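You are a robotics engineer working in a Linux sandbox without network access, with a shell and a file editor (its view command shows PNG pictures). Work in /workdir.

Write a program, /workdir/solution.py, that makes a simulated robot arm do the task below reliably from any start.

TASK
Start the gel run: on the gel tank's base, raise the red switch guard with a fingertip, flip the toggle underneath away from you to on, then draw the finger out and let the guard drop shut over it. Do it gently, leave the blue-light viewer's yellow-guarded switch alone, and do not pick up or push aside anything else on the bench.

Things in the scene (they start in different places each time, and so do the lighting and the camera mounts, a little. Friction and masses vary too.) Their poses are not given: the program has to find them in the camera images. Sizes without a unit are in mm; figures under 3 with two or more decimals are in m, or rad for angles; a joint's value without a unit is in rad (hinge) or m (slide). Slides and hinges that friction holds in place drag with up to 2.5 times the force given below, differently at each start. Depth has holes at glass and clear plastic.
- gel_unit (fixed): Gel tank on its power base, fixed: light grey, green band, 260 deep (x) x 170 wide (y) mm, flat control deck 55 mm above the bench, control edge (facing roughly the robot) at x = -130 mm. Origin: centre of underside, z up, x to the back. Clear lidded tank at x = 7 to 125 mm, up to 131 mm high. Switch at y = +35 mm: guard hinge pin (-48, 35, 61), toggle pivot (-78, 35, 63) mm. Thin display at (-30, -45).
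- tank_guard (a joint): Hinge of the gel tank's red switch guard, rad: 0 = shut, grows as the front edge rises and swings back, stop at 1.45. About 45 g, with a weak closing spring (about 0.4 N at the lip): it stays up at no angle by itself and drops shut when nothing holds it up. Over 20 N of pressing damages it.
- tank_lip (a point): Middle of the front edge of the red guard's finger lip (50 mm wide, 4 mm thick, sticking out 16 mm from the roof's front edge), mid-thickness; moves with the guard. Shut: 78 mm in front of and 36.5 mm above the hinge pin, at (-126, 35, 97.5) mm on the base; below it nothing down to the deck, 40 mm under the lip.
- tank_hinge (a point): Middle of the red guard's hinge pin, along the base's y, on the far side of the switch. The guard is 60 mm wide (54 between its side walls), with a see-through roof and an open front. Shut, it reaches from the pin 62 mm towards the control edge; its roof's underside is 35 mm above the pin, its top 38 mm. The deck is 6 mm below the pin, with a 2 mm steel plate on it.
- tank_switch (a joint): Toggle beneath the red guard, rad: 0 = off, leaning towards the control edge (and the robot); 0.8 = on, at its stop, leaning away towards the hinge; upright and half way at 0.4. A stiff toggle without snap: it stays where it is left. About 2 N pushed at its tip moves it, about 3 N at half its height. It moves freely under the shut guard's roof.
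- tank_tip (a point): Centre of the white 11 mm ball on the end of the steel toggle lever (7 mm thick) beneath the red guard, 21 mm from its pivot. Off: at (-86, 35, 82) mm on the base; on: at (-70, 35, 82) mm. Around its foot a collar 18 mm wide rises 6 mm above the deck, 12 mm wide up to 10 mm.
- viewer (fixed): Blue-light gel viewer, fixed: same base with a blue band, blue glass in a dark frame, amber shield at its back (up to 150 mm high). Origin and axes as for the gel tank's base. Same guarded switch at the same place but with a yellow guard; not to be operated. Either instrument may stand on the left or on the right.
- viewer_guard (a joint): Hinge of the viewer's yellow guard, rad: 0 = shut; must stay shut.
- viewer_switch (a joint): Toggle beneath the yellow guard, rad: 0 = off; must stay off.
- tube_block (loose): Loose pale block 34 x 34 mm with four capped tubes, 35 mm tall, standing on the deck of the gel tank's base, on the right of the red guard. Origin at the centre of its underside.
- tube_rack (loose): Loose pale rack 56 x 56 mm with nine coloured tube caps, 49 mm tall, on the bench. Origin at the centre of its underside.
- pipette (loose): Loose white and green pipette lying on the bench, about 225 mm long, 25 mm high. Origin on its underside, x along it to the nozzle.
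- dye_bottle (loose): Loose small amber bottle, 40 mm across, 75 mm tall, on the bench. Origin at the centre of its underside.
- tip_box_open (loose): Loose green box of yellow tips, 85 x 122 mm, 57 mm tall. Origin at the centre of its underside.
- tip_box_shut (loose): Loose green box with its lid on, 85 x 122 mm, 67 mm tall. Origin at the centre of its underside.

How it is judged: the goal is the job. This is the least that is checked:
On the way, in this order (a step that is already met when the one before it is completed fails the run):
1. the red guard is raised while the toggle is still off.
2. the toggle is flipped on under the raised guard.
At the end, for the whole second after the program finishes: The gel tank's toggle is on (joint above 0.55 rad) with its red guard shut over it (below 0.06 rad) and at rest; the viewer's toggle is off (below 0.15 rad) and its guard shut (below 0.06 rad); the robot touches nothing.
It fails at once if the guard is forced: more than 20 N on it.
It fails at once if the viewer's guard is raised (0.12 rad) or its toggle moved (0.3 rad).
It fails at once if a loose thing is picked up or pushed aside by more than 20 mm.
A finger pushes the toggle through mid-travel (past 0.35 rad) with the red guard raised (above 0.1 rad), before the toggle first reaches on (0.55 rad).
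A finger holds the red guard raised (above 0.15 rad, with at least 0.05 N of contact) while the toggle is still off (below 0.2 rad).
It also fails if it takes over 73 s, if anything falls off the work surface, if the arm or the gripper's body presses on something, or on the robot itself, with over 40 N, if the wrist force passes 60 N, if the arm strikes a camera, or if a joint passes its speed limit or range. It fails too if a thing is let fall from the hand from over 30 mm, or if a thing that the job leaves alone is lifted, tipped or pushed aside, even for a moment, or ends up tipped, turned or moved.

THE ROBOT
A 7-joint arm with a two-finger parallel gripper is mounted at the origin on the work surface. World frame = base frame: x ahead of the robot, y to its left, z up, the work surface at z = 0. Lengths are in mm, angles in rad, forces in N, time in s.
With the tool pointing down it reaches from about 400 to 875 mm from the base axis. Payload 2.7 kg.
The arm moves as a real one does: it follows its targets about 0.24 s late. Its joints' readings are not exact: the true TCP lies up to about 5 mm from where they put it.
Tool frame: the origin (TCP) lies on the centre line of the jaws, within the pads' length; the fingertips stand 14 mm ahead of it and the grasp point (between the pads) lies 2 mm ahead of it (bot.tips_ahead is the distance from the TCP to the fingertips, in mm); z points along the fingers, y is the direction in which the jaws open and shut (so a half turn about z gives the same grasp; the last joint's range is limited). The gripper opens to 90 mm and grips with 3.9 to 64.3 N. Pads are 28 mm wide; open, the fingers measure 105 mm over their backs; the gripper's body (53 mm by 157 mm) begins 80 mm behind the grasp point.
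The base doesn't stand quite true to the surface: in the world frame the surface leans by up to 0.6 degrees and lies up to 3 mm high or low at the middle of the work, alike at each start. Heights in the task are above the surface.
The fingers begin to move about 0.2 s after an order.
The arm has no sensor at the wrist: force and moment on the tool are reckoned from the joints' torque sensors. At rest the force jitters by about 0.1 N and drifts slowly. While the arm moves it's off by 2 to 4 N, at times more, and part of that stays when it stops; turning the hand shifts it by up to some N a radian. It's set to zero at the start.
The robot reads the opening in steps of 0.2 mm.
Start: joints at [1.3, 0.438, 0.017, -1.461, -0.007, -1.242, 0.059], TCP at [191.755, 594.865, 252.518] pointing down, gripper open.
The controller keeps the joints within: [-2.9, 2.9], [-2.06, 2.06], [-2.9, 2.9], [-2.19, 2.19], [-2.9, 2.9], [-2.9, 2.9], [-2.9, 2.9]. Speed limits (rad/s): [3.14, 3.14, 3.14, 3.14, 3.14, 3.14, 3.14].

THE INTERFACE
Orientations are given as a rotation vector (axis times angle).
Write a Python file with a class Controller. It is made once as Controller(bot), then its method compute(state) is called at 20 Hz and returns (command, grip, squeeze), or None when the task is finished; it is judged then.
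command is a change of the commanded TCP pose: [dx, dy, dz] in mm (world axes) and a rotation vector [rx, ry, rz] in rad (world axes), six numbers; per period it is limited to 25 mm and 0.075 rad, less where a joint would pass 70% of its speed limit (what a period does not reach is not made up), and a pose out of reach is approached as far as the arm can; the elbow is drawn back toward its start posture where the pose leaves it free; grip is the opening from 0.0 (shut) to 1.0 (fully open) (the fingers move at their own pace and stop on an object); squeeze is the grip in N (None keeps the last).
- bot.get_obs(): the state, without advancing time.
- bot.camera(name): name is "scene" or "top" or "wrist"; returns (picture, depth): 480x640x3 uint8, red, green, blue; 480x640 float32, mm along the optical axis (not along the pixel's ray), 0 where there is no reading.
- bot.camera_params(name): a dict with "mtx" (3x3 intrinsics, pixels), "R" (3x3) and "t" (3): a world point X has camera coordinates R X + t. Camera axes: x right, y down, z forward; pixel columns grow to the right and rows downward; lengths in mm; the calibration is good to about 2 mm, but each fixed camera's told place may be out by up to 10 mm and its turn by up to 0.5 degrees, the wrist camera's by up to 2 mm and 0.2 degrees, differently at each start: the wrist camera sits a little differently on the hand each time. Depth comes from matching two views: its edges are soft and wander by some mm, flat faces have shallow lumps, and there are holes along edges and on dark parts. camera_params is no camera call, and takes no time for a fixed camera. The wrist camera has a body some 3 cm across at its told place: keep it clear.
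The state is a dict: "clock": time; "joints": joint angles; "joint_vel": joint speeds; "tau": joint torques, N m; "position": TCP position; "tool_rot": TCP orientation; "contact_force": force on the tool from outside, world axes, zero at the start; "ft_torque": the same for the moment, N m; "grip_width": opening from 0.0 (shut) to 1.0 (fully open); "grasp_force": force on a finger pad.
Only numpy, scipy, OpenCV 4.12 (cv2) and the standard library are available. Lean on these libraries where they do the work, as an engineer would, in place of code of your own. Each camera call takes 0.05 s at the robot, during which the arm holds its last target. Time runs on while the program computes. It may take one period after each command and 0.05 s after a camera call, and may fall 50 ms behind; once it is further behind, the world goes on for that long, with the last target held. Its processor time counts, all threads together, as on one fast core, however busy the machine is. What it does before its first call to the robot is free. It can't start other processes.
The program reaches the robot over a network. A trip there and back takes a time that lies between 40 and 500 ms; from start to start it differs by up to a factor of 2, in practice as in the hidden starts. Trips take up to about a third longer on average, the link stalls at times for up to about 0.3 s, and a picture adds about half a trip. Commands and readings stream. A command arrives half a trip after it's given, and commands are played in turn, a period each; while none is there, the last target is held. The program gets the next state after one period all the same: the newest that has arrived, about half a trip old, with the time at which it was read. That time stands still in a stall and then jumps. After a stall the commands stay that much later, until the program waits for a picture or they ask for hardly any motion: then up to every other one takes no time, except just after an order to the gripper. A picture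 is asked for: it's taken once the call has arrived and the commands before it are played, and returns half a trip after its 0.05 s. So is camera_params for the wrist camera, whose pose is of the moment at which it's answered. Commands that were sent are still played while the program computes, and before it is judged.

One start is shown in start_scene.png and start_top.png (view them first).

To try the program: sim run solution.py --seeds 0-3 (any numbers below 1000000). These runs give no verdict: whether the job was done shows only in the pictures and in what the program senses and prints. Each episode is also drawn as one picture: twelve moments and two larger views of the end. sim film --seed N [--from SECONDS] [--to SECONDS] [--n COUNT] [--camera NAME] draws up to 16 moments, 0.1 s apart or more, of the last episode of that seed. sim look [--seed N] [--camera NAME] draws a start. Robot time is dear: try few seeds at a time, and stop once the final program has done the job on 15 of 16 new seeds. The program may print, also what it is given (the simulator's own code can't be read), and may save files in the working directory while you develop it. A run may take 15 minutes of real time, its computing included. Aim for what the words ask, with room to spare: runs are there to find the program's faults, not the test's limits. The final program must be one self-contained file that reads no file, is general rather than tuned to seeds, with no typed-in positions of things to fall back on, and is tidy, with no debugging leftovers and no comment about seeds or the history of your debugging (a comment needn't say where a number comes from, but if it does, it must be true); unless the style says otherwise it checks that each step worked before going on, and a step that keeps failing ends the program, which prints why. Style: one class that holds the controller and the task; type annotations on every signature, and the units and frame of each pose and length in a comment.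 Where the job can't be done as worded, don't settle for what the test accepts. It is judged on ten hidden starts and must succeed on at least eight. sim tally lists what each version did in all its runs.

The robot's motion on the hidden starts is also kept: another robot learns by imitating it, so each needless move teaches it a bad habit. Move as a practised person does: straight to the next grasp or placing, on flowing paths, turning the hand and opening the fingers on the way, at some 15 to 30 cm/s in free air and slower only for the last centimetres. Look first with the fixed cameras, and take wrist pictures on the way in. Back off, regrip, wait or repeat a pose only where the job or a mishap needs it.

View /workdir/start_scene.png

View /workdir/start_top.png

```bash
cd /workdir; ls -la; sim --help; sim run --help; sim film --help; sim look --help; nproc; python3 -V
```

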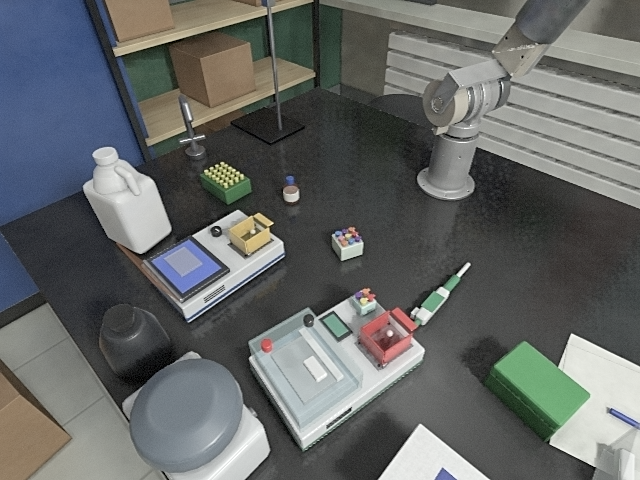

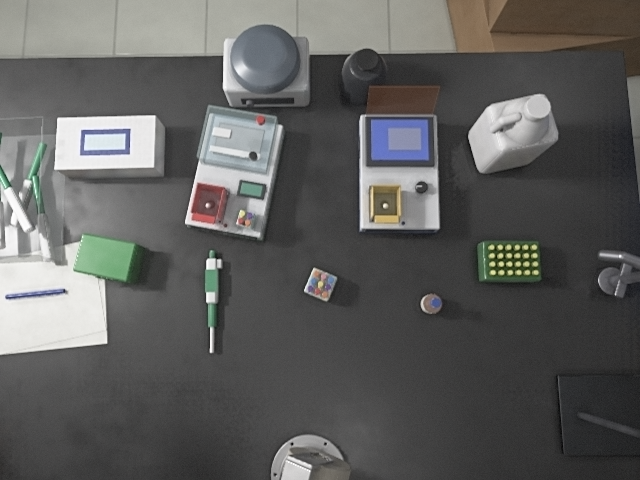

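```text
total 868
drwxr-xr-x  3 agent agent   4096 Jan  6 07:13 .
drwxr-xr-x 23 root  root    4096 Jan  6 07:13 ..
drwxr-xr-x  2 agent agent   4096 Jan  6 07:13 pics
-rw-r--r--  1 agent agent 495019 Jan  1  1970 start_scene.png
-rw-r--r--  1 agent agent 380509 Jan  1  1970 start_top.png
usage: sim [-h] {run,look,film,tally} ...

positional arguments:
  {run,look,film,tally}

options:
  -h, --help            show this help message and exit
usage: sim run [-h] [--seeds SEEDS] [--film] program

positional arguments:
  program

options:
  -h, --help     show this help message and exit
  --seeds SEEDS
  --film
usage: sim film [-h] [--seed SEED] [--from START] [--to STOP] [--n N]
                [--camera CAMERA]

options:
  -h, --help       show this help message and exit
  --seed SEED
  --from START
  --to STOP
  --n N
  --camera CAMERA
usage: sim look [-h] [--seed SEED] [--camera CAMERA]

options:
  -h, --help       show this help message and exit
  --seed SEED
  --camera CAMERA
4
Python 3.13.15
```

```bash
cd /workdir; mkdir -p dev data; cat > dev/grab.py <<'E'
import numpy as np, pickle, time, os
class Controller:
    def __init__(s,bot):
        s.bot=bot
    def compute(s,st):
        d={'st':st,'tips':s.bot.tips_ahead}
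        for n in ('top','scene','wrist'):
            d[n]=s.bot.camera(n)+(s.bot.camera_params(n),)
            print(n,s.bot.get_obs()['clock'],d[n][2])
        print(st, [a for a in dir(s.bot) if a[0]!='_'])
        k=len(os.listdir('/workdir/data'))
        pickle.dump(d,open('/workdir/data/g%d.pkl'%k,'wb'))
        return None
E
sim run dev/grab.py --seeds 0-3; ls data pics; sim look --seed 0 --camera wrist
```

```text
seed 0: ran (2.43 s, 0.27 s of it while the program computed)
  peaks (forces smoothed over 0.04 s; joint_speed as a share of its limit): {'wrist_N': 0.03, 'joint_speed': 0.0}
  printed:
    top 0.4333 {'mtx': array([[544.4040677 ,   0.        , 309.67073428],
           [  0.        , 544.4040677 , 240.05152145],
           [  0.        ,   0.        ,   1.        ]]), 'R': array([[-1.01403971e-02, -9.99945643e-01, -2.42538754e-03],
           [-9.83699771e-01,  1.04110706e-02, -1.79517045e-01],
           [ 1.79532538e-01,  5.65479049e-04, -9.83751873e-01]]), 't': array([ -20.39528132,  508.46207001, 1135.01120963])}
    scene 0.6583 {'mtx': array([[394.84559272,   0.        , 319.7911832 ],
           [  0.        , 394.84559272, 241.41274023],
           [  0.        ,   0.        ,   1.        ]]), 'R': array([[-0.68471173,  0.72866511,  0.01473142],
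           [ 0.53063334,  0.5122774 , -0.67527781],
           [-0.49959795, -0.45455365, -0.73741634]]), 't': array([ 337.30420617, -199.11279734, 1145.64931902])}
    wrist 1.0667 {'mtx': array([[331.0091976 ,   0.        , 324.71929929],
           [  0.        , 331.0091976 , 240.74514263],
           [  0.        ,   0.        ,   1.        ]]), 'R': array([[ 9.51400619e-01, -3.07954806e-01, -8.36265558e-04],
           [-2.98973082e-01, -9.24296616e-01,  2.37256953e-01],
           [-7.38373762e-02, -2.25476391e-01, -9.71446570e-01]]), 't': array([-20.55762625, 574.8548903 , 570.15595564])}
    {'clock': 0.0, 'joints': array([ 1.30009808,  0.43929453,  0.0165702 , -1.46225351, -0.00727086,
           -1.24180503,  0.05850837]), 'joint_vel': array([-0.00185286, -0.00064961, -0.00130162, -0.00026819,  0.00081033,
            0.00300192,  0.00037542]), 'tau': array([-6.32677971e-02, -2.87641189e+01, -1.07874847e+00,  1.13578520e+01,
           -5.54113071e-01, -2.43494908e-02,  5.29829390e-03]), 'position': array([191.5779089 , 594.50390536, 251.60113658]), 'tool_rot': array([ 2.53870014e+00,  1.84895893e+00, -2.23081427e-03]), 'contact_force': array([0., 0., 0.]), 'ft_torque': array([-0.00368479, -0.00238346, -0.00554251]), 'grasp_force': 0.0, 'grip_width': 1.0005580357142858} ['MotionError', 'camera', 'camera_params', 'get_obs', 'tips_ahead']
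seed 1: ran (2.58 s, 0.18 s of it while the program computed)
  peaks (forces smoothed over 0.04 s; joint_speed as a share of its limit): {'wrist_N': 0.03, 'joint_speed': 0.0}
  printed:
    top 0.375 {'mtx': array([[544.4040677 ,   0.        , 309.67073428],
           [  0.        , 544.4040677 , 240.05152145],
           [  0.        ,   0.        ,   1.        ]]), 'R': array([[-0.01970155, -0.99974505, -0.01103101],
           [-0.98195204,  0.02142431, -0.18791271],
           [ 0.18810114,  0.00712975, -0.98212379]]), 't': array([   4.60255816,  499.47107584, 1152.45453863])}
    scene 0.7167 {'mtx': array([[394.84559272,   0.        , 319.7911832 ],
           [  0.        , 394.84559272, 241.41274023],
           [  0.        ,   0.        ,   1.        ]]), 'R': array([[-0.65328344,  0.75703765,  0.0107118 ],
           [ 0.54934335,  0.48369534, -0.68136679],
           [-0.52100156, -0.43924118, -0.73186376]]), 't': array([ 319.44689967, -222.60132548, 1117.96816087])}
    wrist 1.1833 {'mtx': array([[331.0091976 ,   0.        , 324.71929929],
           [  0.        , 331.0091976 , 240.74514263],
           [  0.        ,   0.        ,   1.        ]]), 'R': array([[ 9.51400575e-01, -3.07954942e-01, -8.36104709e-04],
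           [-2.98973253e-01, -9.24296568e-01,  2.37256923e-01],
           [-7.38372508e-02, -2.25476400e-01, -9.71446578e-01]]), 't': array([-20.5582716 , 574.85529534, 570.15441556])}
    {'clock': 0.0, 'joints': array([ 1.30010359,  0.43929958,  0.01656252, -1.46225899, -0.0072693 ,
           -1.24179045,  0.05849748]), 'joint_vel': array([-1.60221525e-03, -1.30519285e-05,  1.96858223e-03,  1.21463170e-03,
            1.02548992e-03,  1.70085784e-03,  8.66482803e-04]), 'tau': array([-6.24954967e-02, -2.87583722e+01, -1.07598584e+00,  1.13646927e+01,
           -5.48994029e-01, -2.21423752e-02,  5.20831684e-03]), 'position': array([191.57869984, 594.50526352, 251.5959783 ]), 'tool_rot': array([ 2.53869284e+00,  1.84897105e+00, -2.22430183e-03]), 'contact_force': array([0., 0., 0.]), 'ft_torque': array([ 0.00546941, -0.01251375,  0.00370232]), 'grasp_force': 0.0, 'grip_width': 1.0005580357142858} ['MotionError', 'camera', 'camera_params', 'get_obs', 'tips_ahead']
seed 2: ran (2.73 s, 0.07 s of it while the program computed)
  peaks (forces smoothed over 0.04 s; joint_speed as a share of its limit): {'wrist_N': 0.03, 'joint_speed': 0.0}
  printed:
    top 0.3583 {'mtx': array([[544.4040677 ,   0.        , 309.67073428],
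           [  0.        , 544.4040677 , 240.05152145],
           [  0.        ,   0.        ,   1.        ]]), 'R': array([[ 0.01375819, -0.99964434,  0.02284522],
           [-0.98260549, -0.01774825, -0.18485521],
           [ 0.18519493, -0.01990457, -0.9825002 ]]), 't': array([ -31.51097595,  512.11236954, 1160.49669126])}
    scene 0.7333 {'mtx': array([[394.84559272,   0.        , 319.7911832 ],
           [  0.        , 394.84559272, 241.41274023],
           [  0.        ,   0.        ,   1.        ]]), 'R': array([[-0.68127274,  0.73194953, -0.01083252],
           [ 0.53542985,  0.48815912, -0.68921372],
           [-0.49918166, -0.47534257, -0.72447713]]), 't': array([ 356.12146239, -211.33566729, 1144.28136519])}
    wrist 1.325 {'mtx': array([[331.0091976 ,   0.        , 324.71929929],
           [  0.        , 331.0091976 , 240.74514263],
           [  0.        ,   0.        ,   1.        ]]), 'R': array([[ 9.51400582e-01, -3.07954920e-01, -8.36116289e-04],
           [-2.98973209e-01, -9.24296515e-01,  2.37257187e-01],
           [-7.38373375e-02, -2.25476650e-01, -9.71446513e-01]]), 't': array([-20.56088855, 574.85715134, 570.15424511])}
    {'clock': 0.0, 'joints': array([ 1.300111  ,  0.43929977,  0.01656606, -1.46225402, -0.0072753 ,
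           -1.24178603,  0.05850115]), 'joint_vel': array([ 0.00092968,  0.00067083,  0.00114513, -0.00151779,  0.0008139 ,
            0.00082627,  0.00033664]), 'tau': array([-6.33714688e-02, -2.87636470e+01, -1.08457466e+00,  1.13577893e+01,
           -5.52538715e-01, -2.39594739e-02, -9.17614958e-04]), 'position': array([191.57514225, 594.51070945, 251.5979995 ]), 'tool_rot': array([ 2.53868678e+00,  1.84898385e+00, -2.20893714e-03]), 'contact_force': array([0., 0., 0.]), 'ft_torque': array([ 0.00137745,  0.00718625, -0.0039139 ]), 'grasp_force': 0.0, 'grip_width': 1.0005580357142858} ['MotionError', 'camera', 'camera_params', 'get_obs', 'tips_ahead']
seed 3: ran (2.3 s, 0.15 s of it while the program computed)
  peaks (forces smoothed over 0.04 s; joint_speed as a share of its limit): {'wrist_N': 0.03, 'joint_speed': 0.0}
  printed:
    top 0.3167 {'mtx': array([[544.4040677 ,   0.        , 309.67073428],
           [  0.        , 544.4040677 , 240.05152145],
           [  0.        ,   0.        ,   1.        ]]), 'R': array([[ 0.02329298, -0.99969431, -0.00828954],
           [-0.9878737 , -0.02174282, -0.15372966],
           [ 0.15350243,  0.01176984, -0.98807817]]), 't': array([ -12.63156691,  487.22789401, 1174.7675381 ])}
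    scene 0.5667 {'mtx': array([[394.84559272,   0.        , 319.7911832 ],
           [  0.        , 394.84559272, 241.41274023],
           [  0.        ,   0.        ,   1.        ]]), 'R': array([[-0.67468822,  0.73809344, -0.00372561],
           [ 0.54073387,  0.49083438, -0.68314603],
           [-0.50239695, -0.46292514, -0.73027229]]), 't': array([ 353.85557889, -213.57293102, 1141.07956059])}
    wrist 0.9417 {'mtx': array([[331.0091976 ,   0.        , 324.71929929],
           [  0.        , 331.0091976 , 240.74514263],
           [  0.        ,   0.        ,   1.        ]]), 'R': array([[ 9.51400570e-01, -3.07954957e-01, -8.36101241e-04],
           [-2.98973259e-01, -9.24296538e-01,  2.37257033e-01],
           [-7.38372848e-02, -2.25476505e-01, -9.71446551e-01]]), 't': array([-20.5587363 , 574.85562217, 570.15512118])}
    {'clock': 0.0, 'joints': array([ 1.30010566,  0.43929878,  0.01656056, -1.46225465, -0.00726189,
           -1.24179336,  0.05850288]), 'joint_vel': array([ 3.49676735e-05,  1.00912254e-03, -2.20325534e-04, -1.11870587e-03,
           -1.65284802e-05, -6.43126080e-04,  1.13116793e-04]), 'tau': array([-5.75371228e-02, -2.87611930e+01, -1.08157440e+00,  1.13525411e+01,
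           -5.52688117e-01, -2.06239750e-02,  6.40766694e-03]), 'position': array([191.57659583, 594.50669143, 251.59803716]), 'tool_rot': array([ 2.53870480e+00,  1.84896511e+00, -2.22773832e-03]), 'contact_force': array([0., 0., 0.]), 'ft_torque': array([-0.00364013, -0.00506044, -0.00773829]), 'grasp_force': 0.0, 'grip_width': 1.0005580357142858} ['MotionError', 'camera', 'camera_params', 'get_obs', 'tips_ahead']
4 run
data:
g0.pkl
g1.pkl
g2.pkl
g3.pkl

pics:
picture: /workdir/pics/look_1.png
```

```bash
cd /workdir; cat > dev/v.py <<'E'
import pickle,numpy as np,cv2
from scipy.spatial.transform import Rotation as Ro
np.set_printoptions(precision=3,suppress=True)
rows=[]
for k in range(4):
    d=pickle.load(open(f'data/g{k}.pkl','rb'))
    r=[]
    for n in('top','scene'):
        r.append(d[n][0][...,::-1])
    im,z,p=d['top']
    v,u=np.mgrid[:480,:640]
    X=(np.dstack([u,v,u*0+1])@np.linalg.inv(p['mtx']).T*z[...,None]-p['t'])@p['R']
    h=cv2.applyColorMap(np.clip((X[...,2]+10)*1.7,0,255).astype('u1'),cv2.COLORMAP_TURBO);h[z==0]=0
    r.append(h)
    rows.append(np.hstack(r))
cv2.imwrite('pics/a.png',np.vstack(rows))
Rt=Ro.from_rotvec(d['st']['tool_rot']).as_matrix();p=d['wrist'][2]
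print(Rt, Rt.T@(-p['R'].T@p['t']-d['st']['position']), Rt.T@p['R'].T,d['tips'])
E
python3 dev/v.py
```

View /workdir/pics/a.png

View /workdir/pics/look_1.png

```text
[[ 0.307  0.952 -0.001]
 [ 0.952 -0.307 -0.002]
 [-0.002 -0.    -1.   ]] [  68.795   21.792 -165.992] [[-0.001 -0.972 -0.236]
 [ 1.    -0.001 -0.001]
 [ 0.001 -0.236  0.972]] 14.0
```

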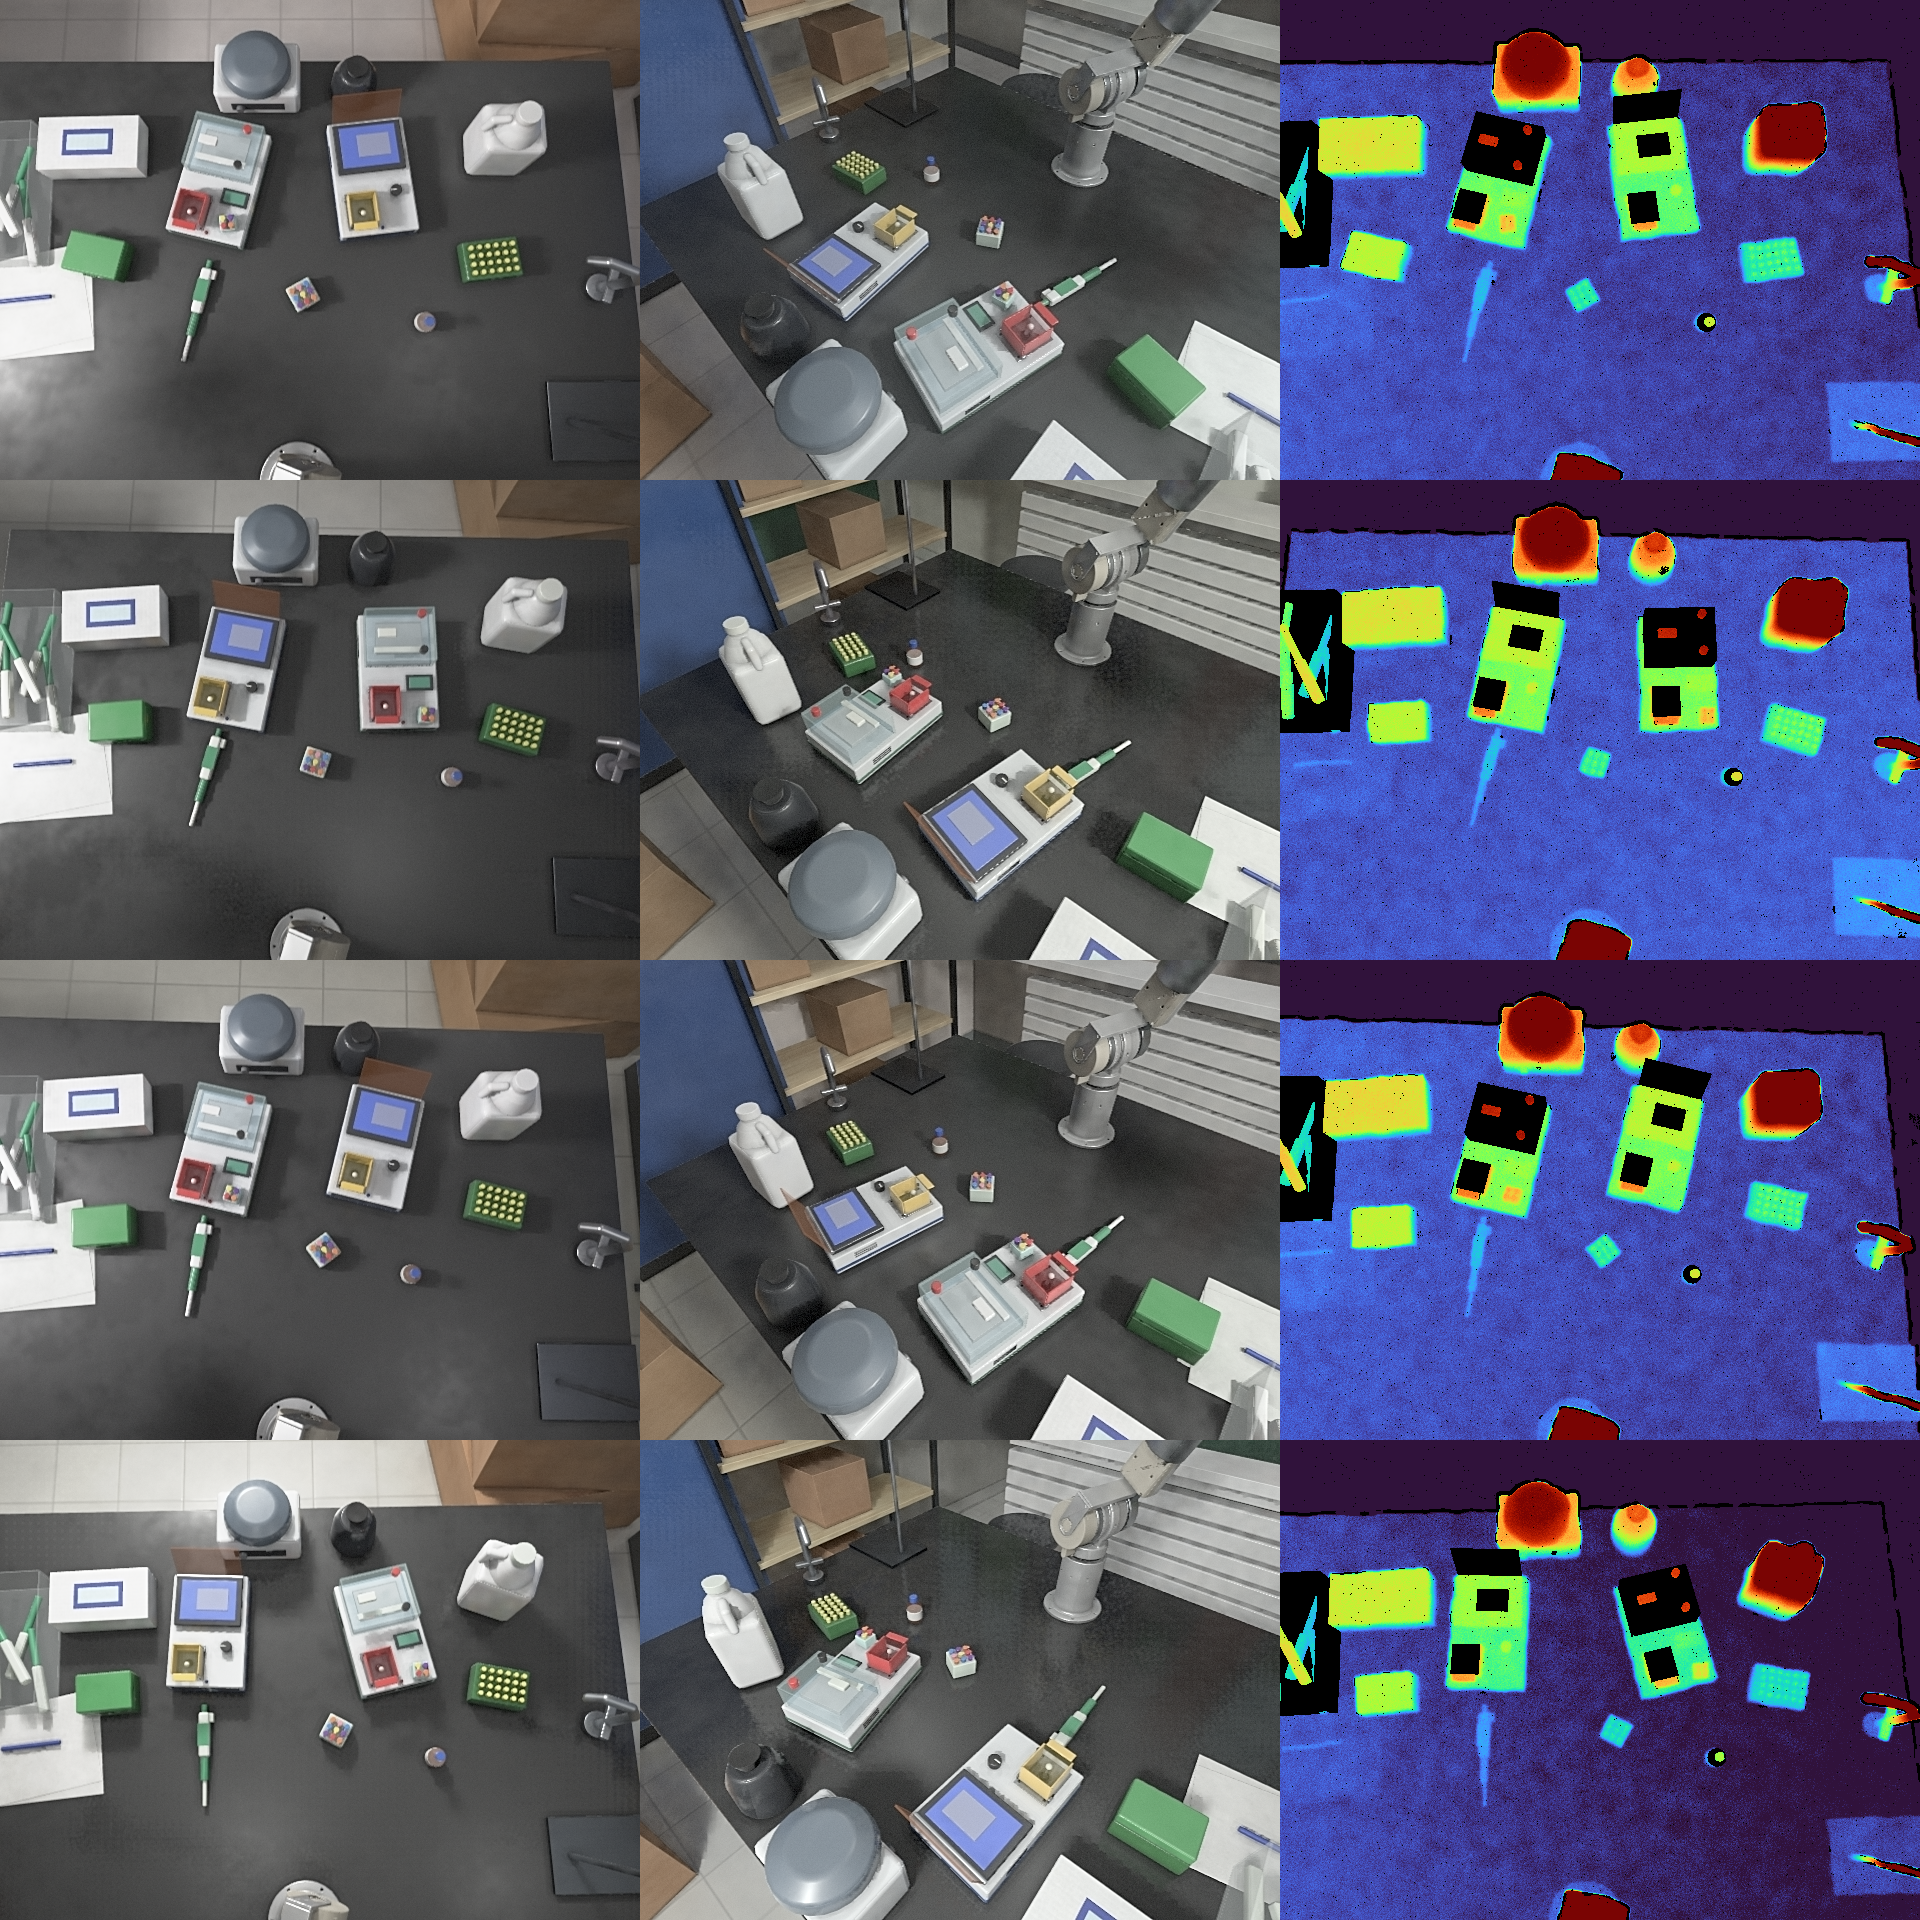

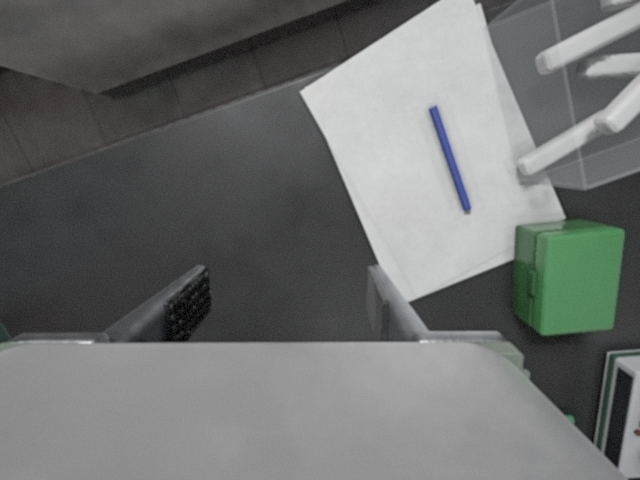

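```bash
cd /workdir; cat > dev/v2.py <<'E'
import pickle,numpy as np,cv2
np.set_printoptions(precision=1,suppress=True)
rows=[]
for k in range(4):
    d=pickle.load(open(f'data/g{k}.pkl','rb'))
    im,z,p=d['top']
    hsv=cv2.cvtColor(im,cv2.COLOR_RGB2HSV)
    m=(((hsv[...,0]<8)|(hsv[...,0]>170))&(hsv[...,1]>110)&(hsv[...,2]>50)).astype('u1')
    n,l,s,c=cv2.connectedComponentsWithStats(m)
    o=np.argsort(-s[1:,4])[:3]+1;print(s[o,4]);i=o[0]
    C=-p['R'].T@p['t'];r=p['R'].T@np.linalg.inv(p['mtx'])@[*c[i],1];X=C+r*(85-C[2])/r[2];print(X,np.hypot(*X[:2]),C)
    u,v=c[i].astype(int)
    rows.append(cv2.resize(im[v-60:v+50,u-40:u+80,::-1],None,fx=4,fy=4,interpolation=cv2.INTER_CUBIC))
cv2.imwrite('pics/a.png',np.hstack(rows))
E
python3 dev/v2.py
cat > dev/kin.py <<'E'
import numpy as np, pickle
from scipy.spatial.transform import Rotation as Ro
def tool(yaw,pitch):
    c,s=np.cos(pitch),np.sin(pitch)
    return Ro.from_euler('z',yaw)*Ro.from_matrix(np.array([[s,0,c],[0,-1,0],[c,0,-s]]))
class Controller:
    def __init__(s,bot):
        s.bot=bot;s.g=None;s.log=[];s.pics=[]
    def compute(s,st):
        s.log.append(st)
        if s.g is None:
            s.p=st['position'].copy();s.r=Ro.from_rotvec(st['tool_rot']);s.g=s.run()
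        return next(s.g,None)
    def go(s,p,r,T):
        n=int(T*20);u=np.linspace(0,1,n+1);u=u*u*(3-2*u)
        dp=np.array(p)-s.p;dr=(r*s.r.inv()).as_rotvec()
        for d in np.diff(u): yield np.r_[dp*d,dr*d],0.,10.
        s.p=np.array(p,float);s.r=r
        for i in range(12): yield np.zeros(6),0.,10.
        s.pics.append({n:s.bot.camera(n)+(s.bot.camera_params(n),) for n in('wrist','scene','top')}|{'st':s.bot.get_obs()})
        o=s.bot.get_obs();print(o['position'],o['joints'],o['contact_force'])
    def run(s):
        yield from s.go([560,260,220],tool(0,1.1),2.5)
        yield from s.go([510,240,160],tool(-.2,1.05),1.2)
        yield from s.go([510,240,160],tool(-.2,.7),1.2)
        pickle.dump((s.log,s.pics),open('/workdir/data/kin.pkl','wb'))
E
sim run dev/kin.py --seeds 0
```

View /workdir/pics/a.png

```text
[478  26   9]
[574.1 236.4  85. ] 620.8630272189995 [ 296.2  -26.3 1207.8]
[380  16  10]
[ 518.2 -167.    85. ] 544.4703270099866 [ 301.3  -15.9 1235.6]
[458  19  18]
[549.  237.8  85. ] 598.2521620245689 [ 288.7    0.7 1235.6]
[163 135  17]
[ 547.2 -155.8   85. ] 568.9762657901524 [ 273.8  -14.3 1225.8]
seed 0: ran (10.57 s)
  peaks (forces smoothed over 0.04 s; joint_speed as a share of its limit): {'wrist_N': 0.61, 'joint_speed': 0.19}
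  printed:
    [561.25154529 261.25350032 222.07785723] [ 0.97834463  0.3519918  -0.43653786 -1.85678458 -0.20709366 -0.57361638
      0.74721062] [ 5.61521925 -7.5160373   2.78818322]
    [510.17915836 240.36758804 160.91854567] [ 1.23901501  0.4505801  -0.63863143 -2.02445801 -0.33600965 -0.42899277
      1.17924392] [ 6.57126673 -8.76655152  4.26252421]
    [510.21056828 240.54587895 160.91185918] [ 1.68591876  0.90699737 -1.10274443 -2.15384534 -0.17883656 -0.03923442
      1.35648967] [ 3.54323706 -9.47944925  7.15784432]
seed 0 drawn, picture: /workdir/pics/film_5_0.png
1 run
```

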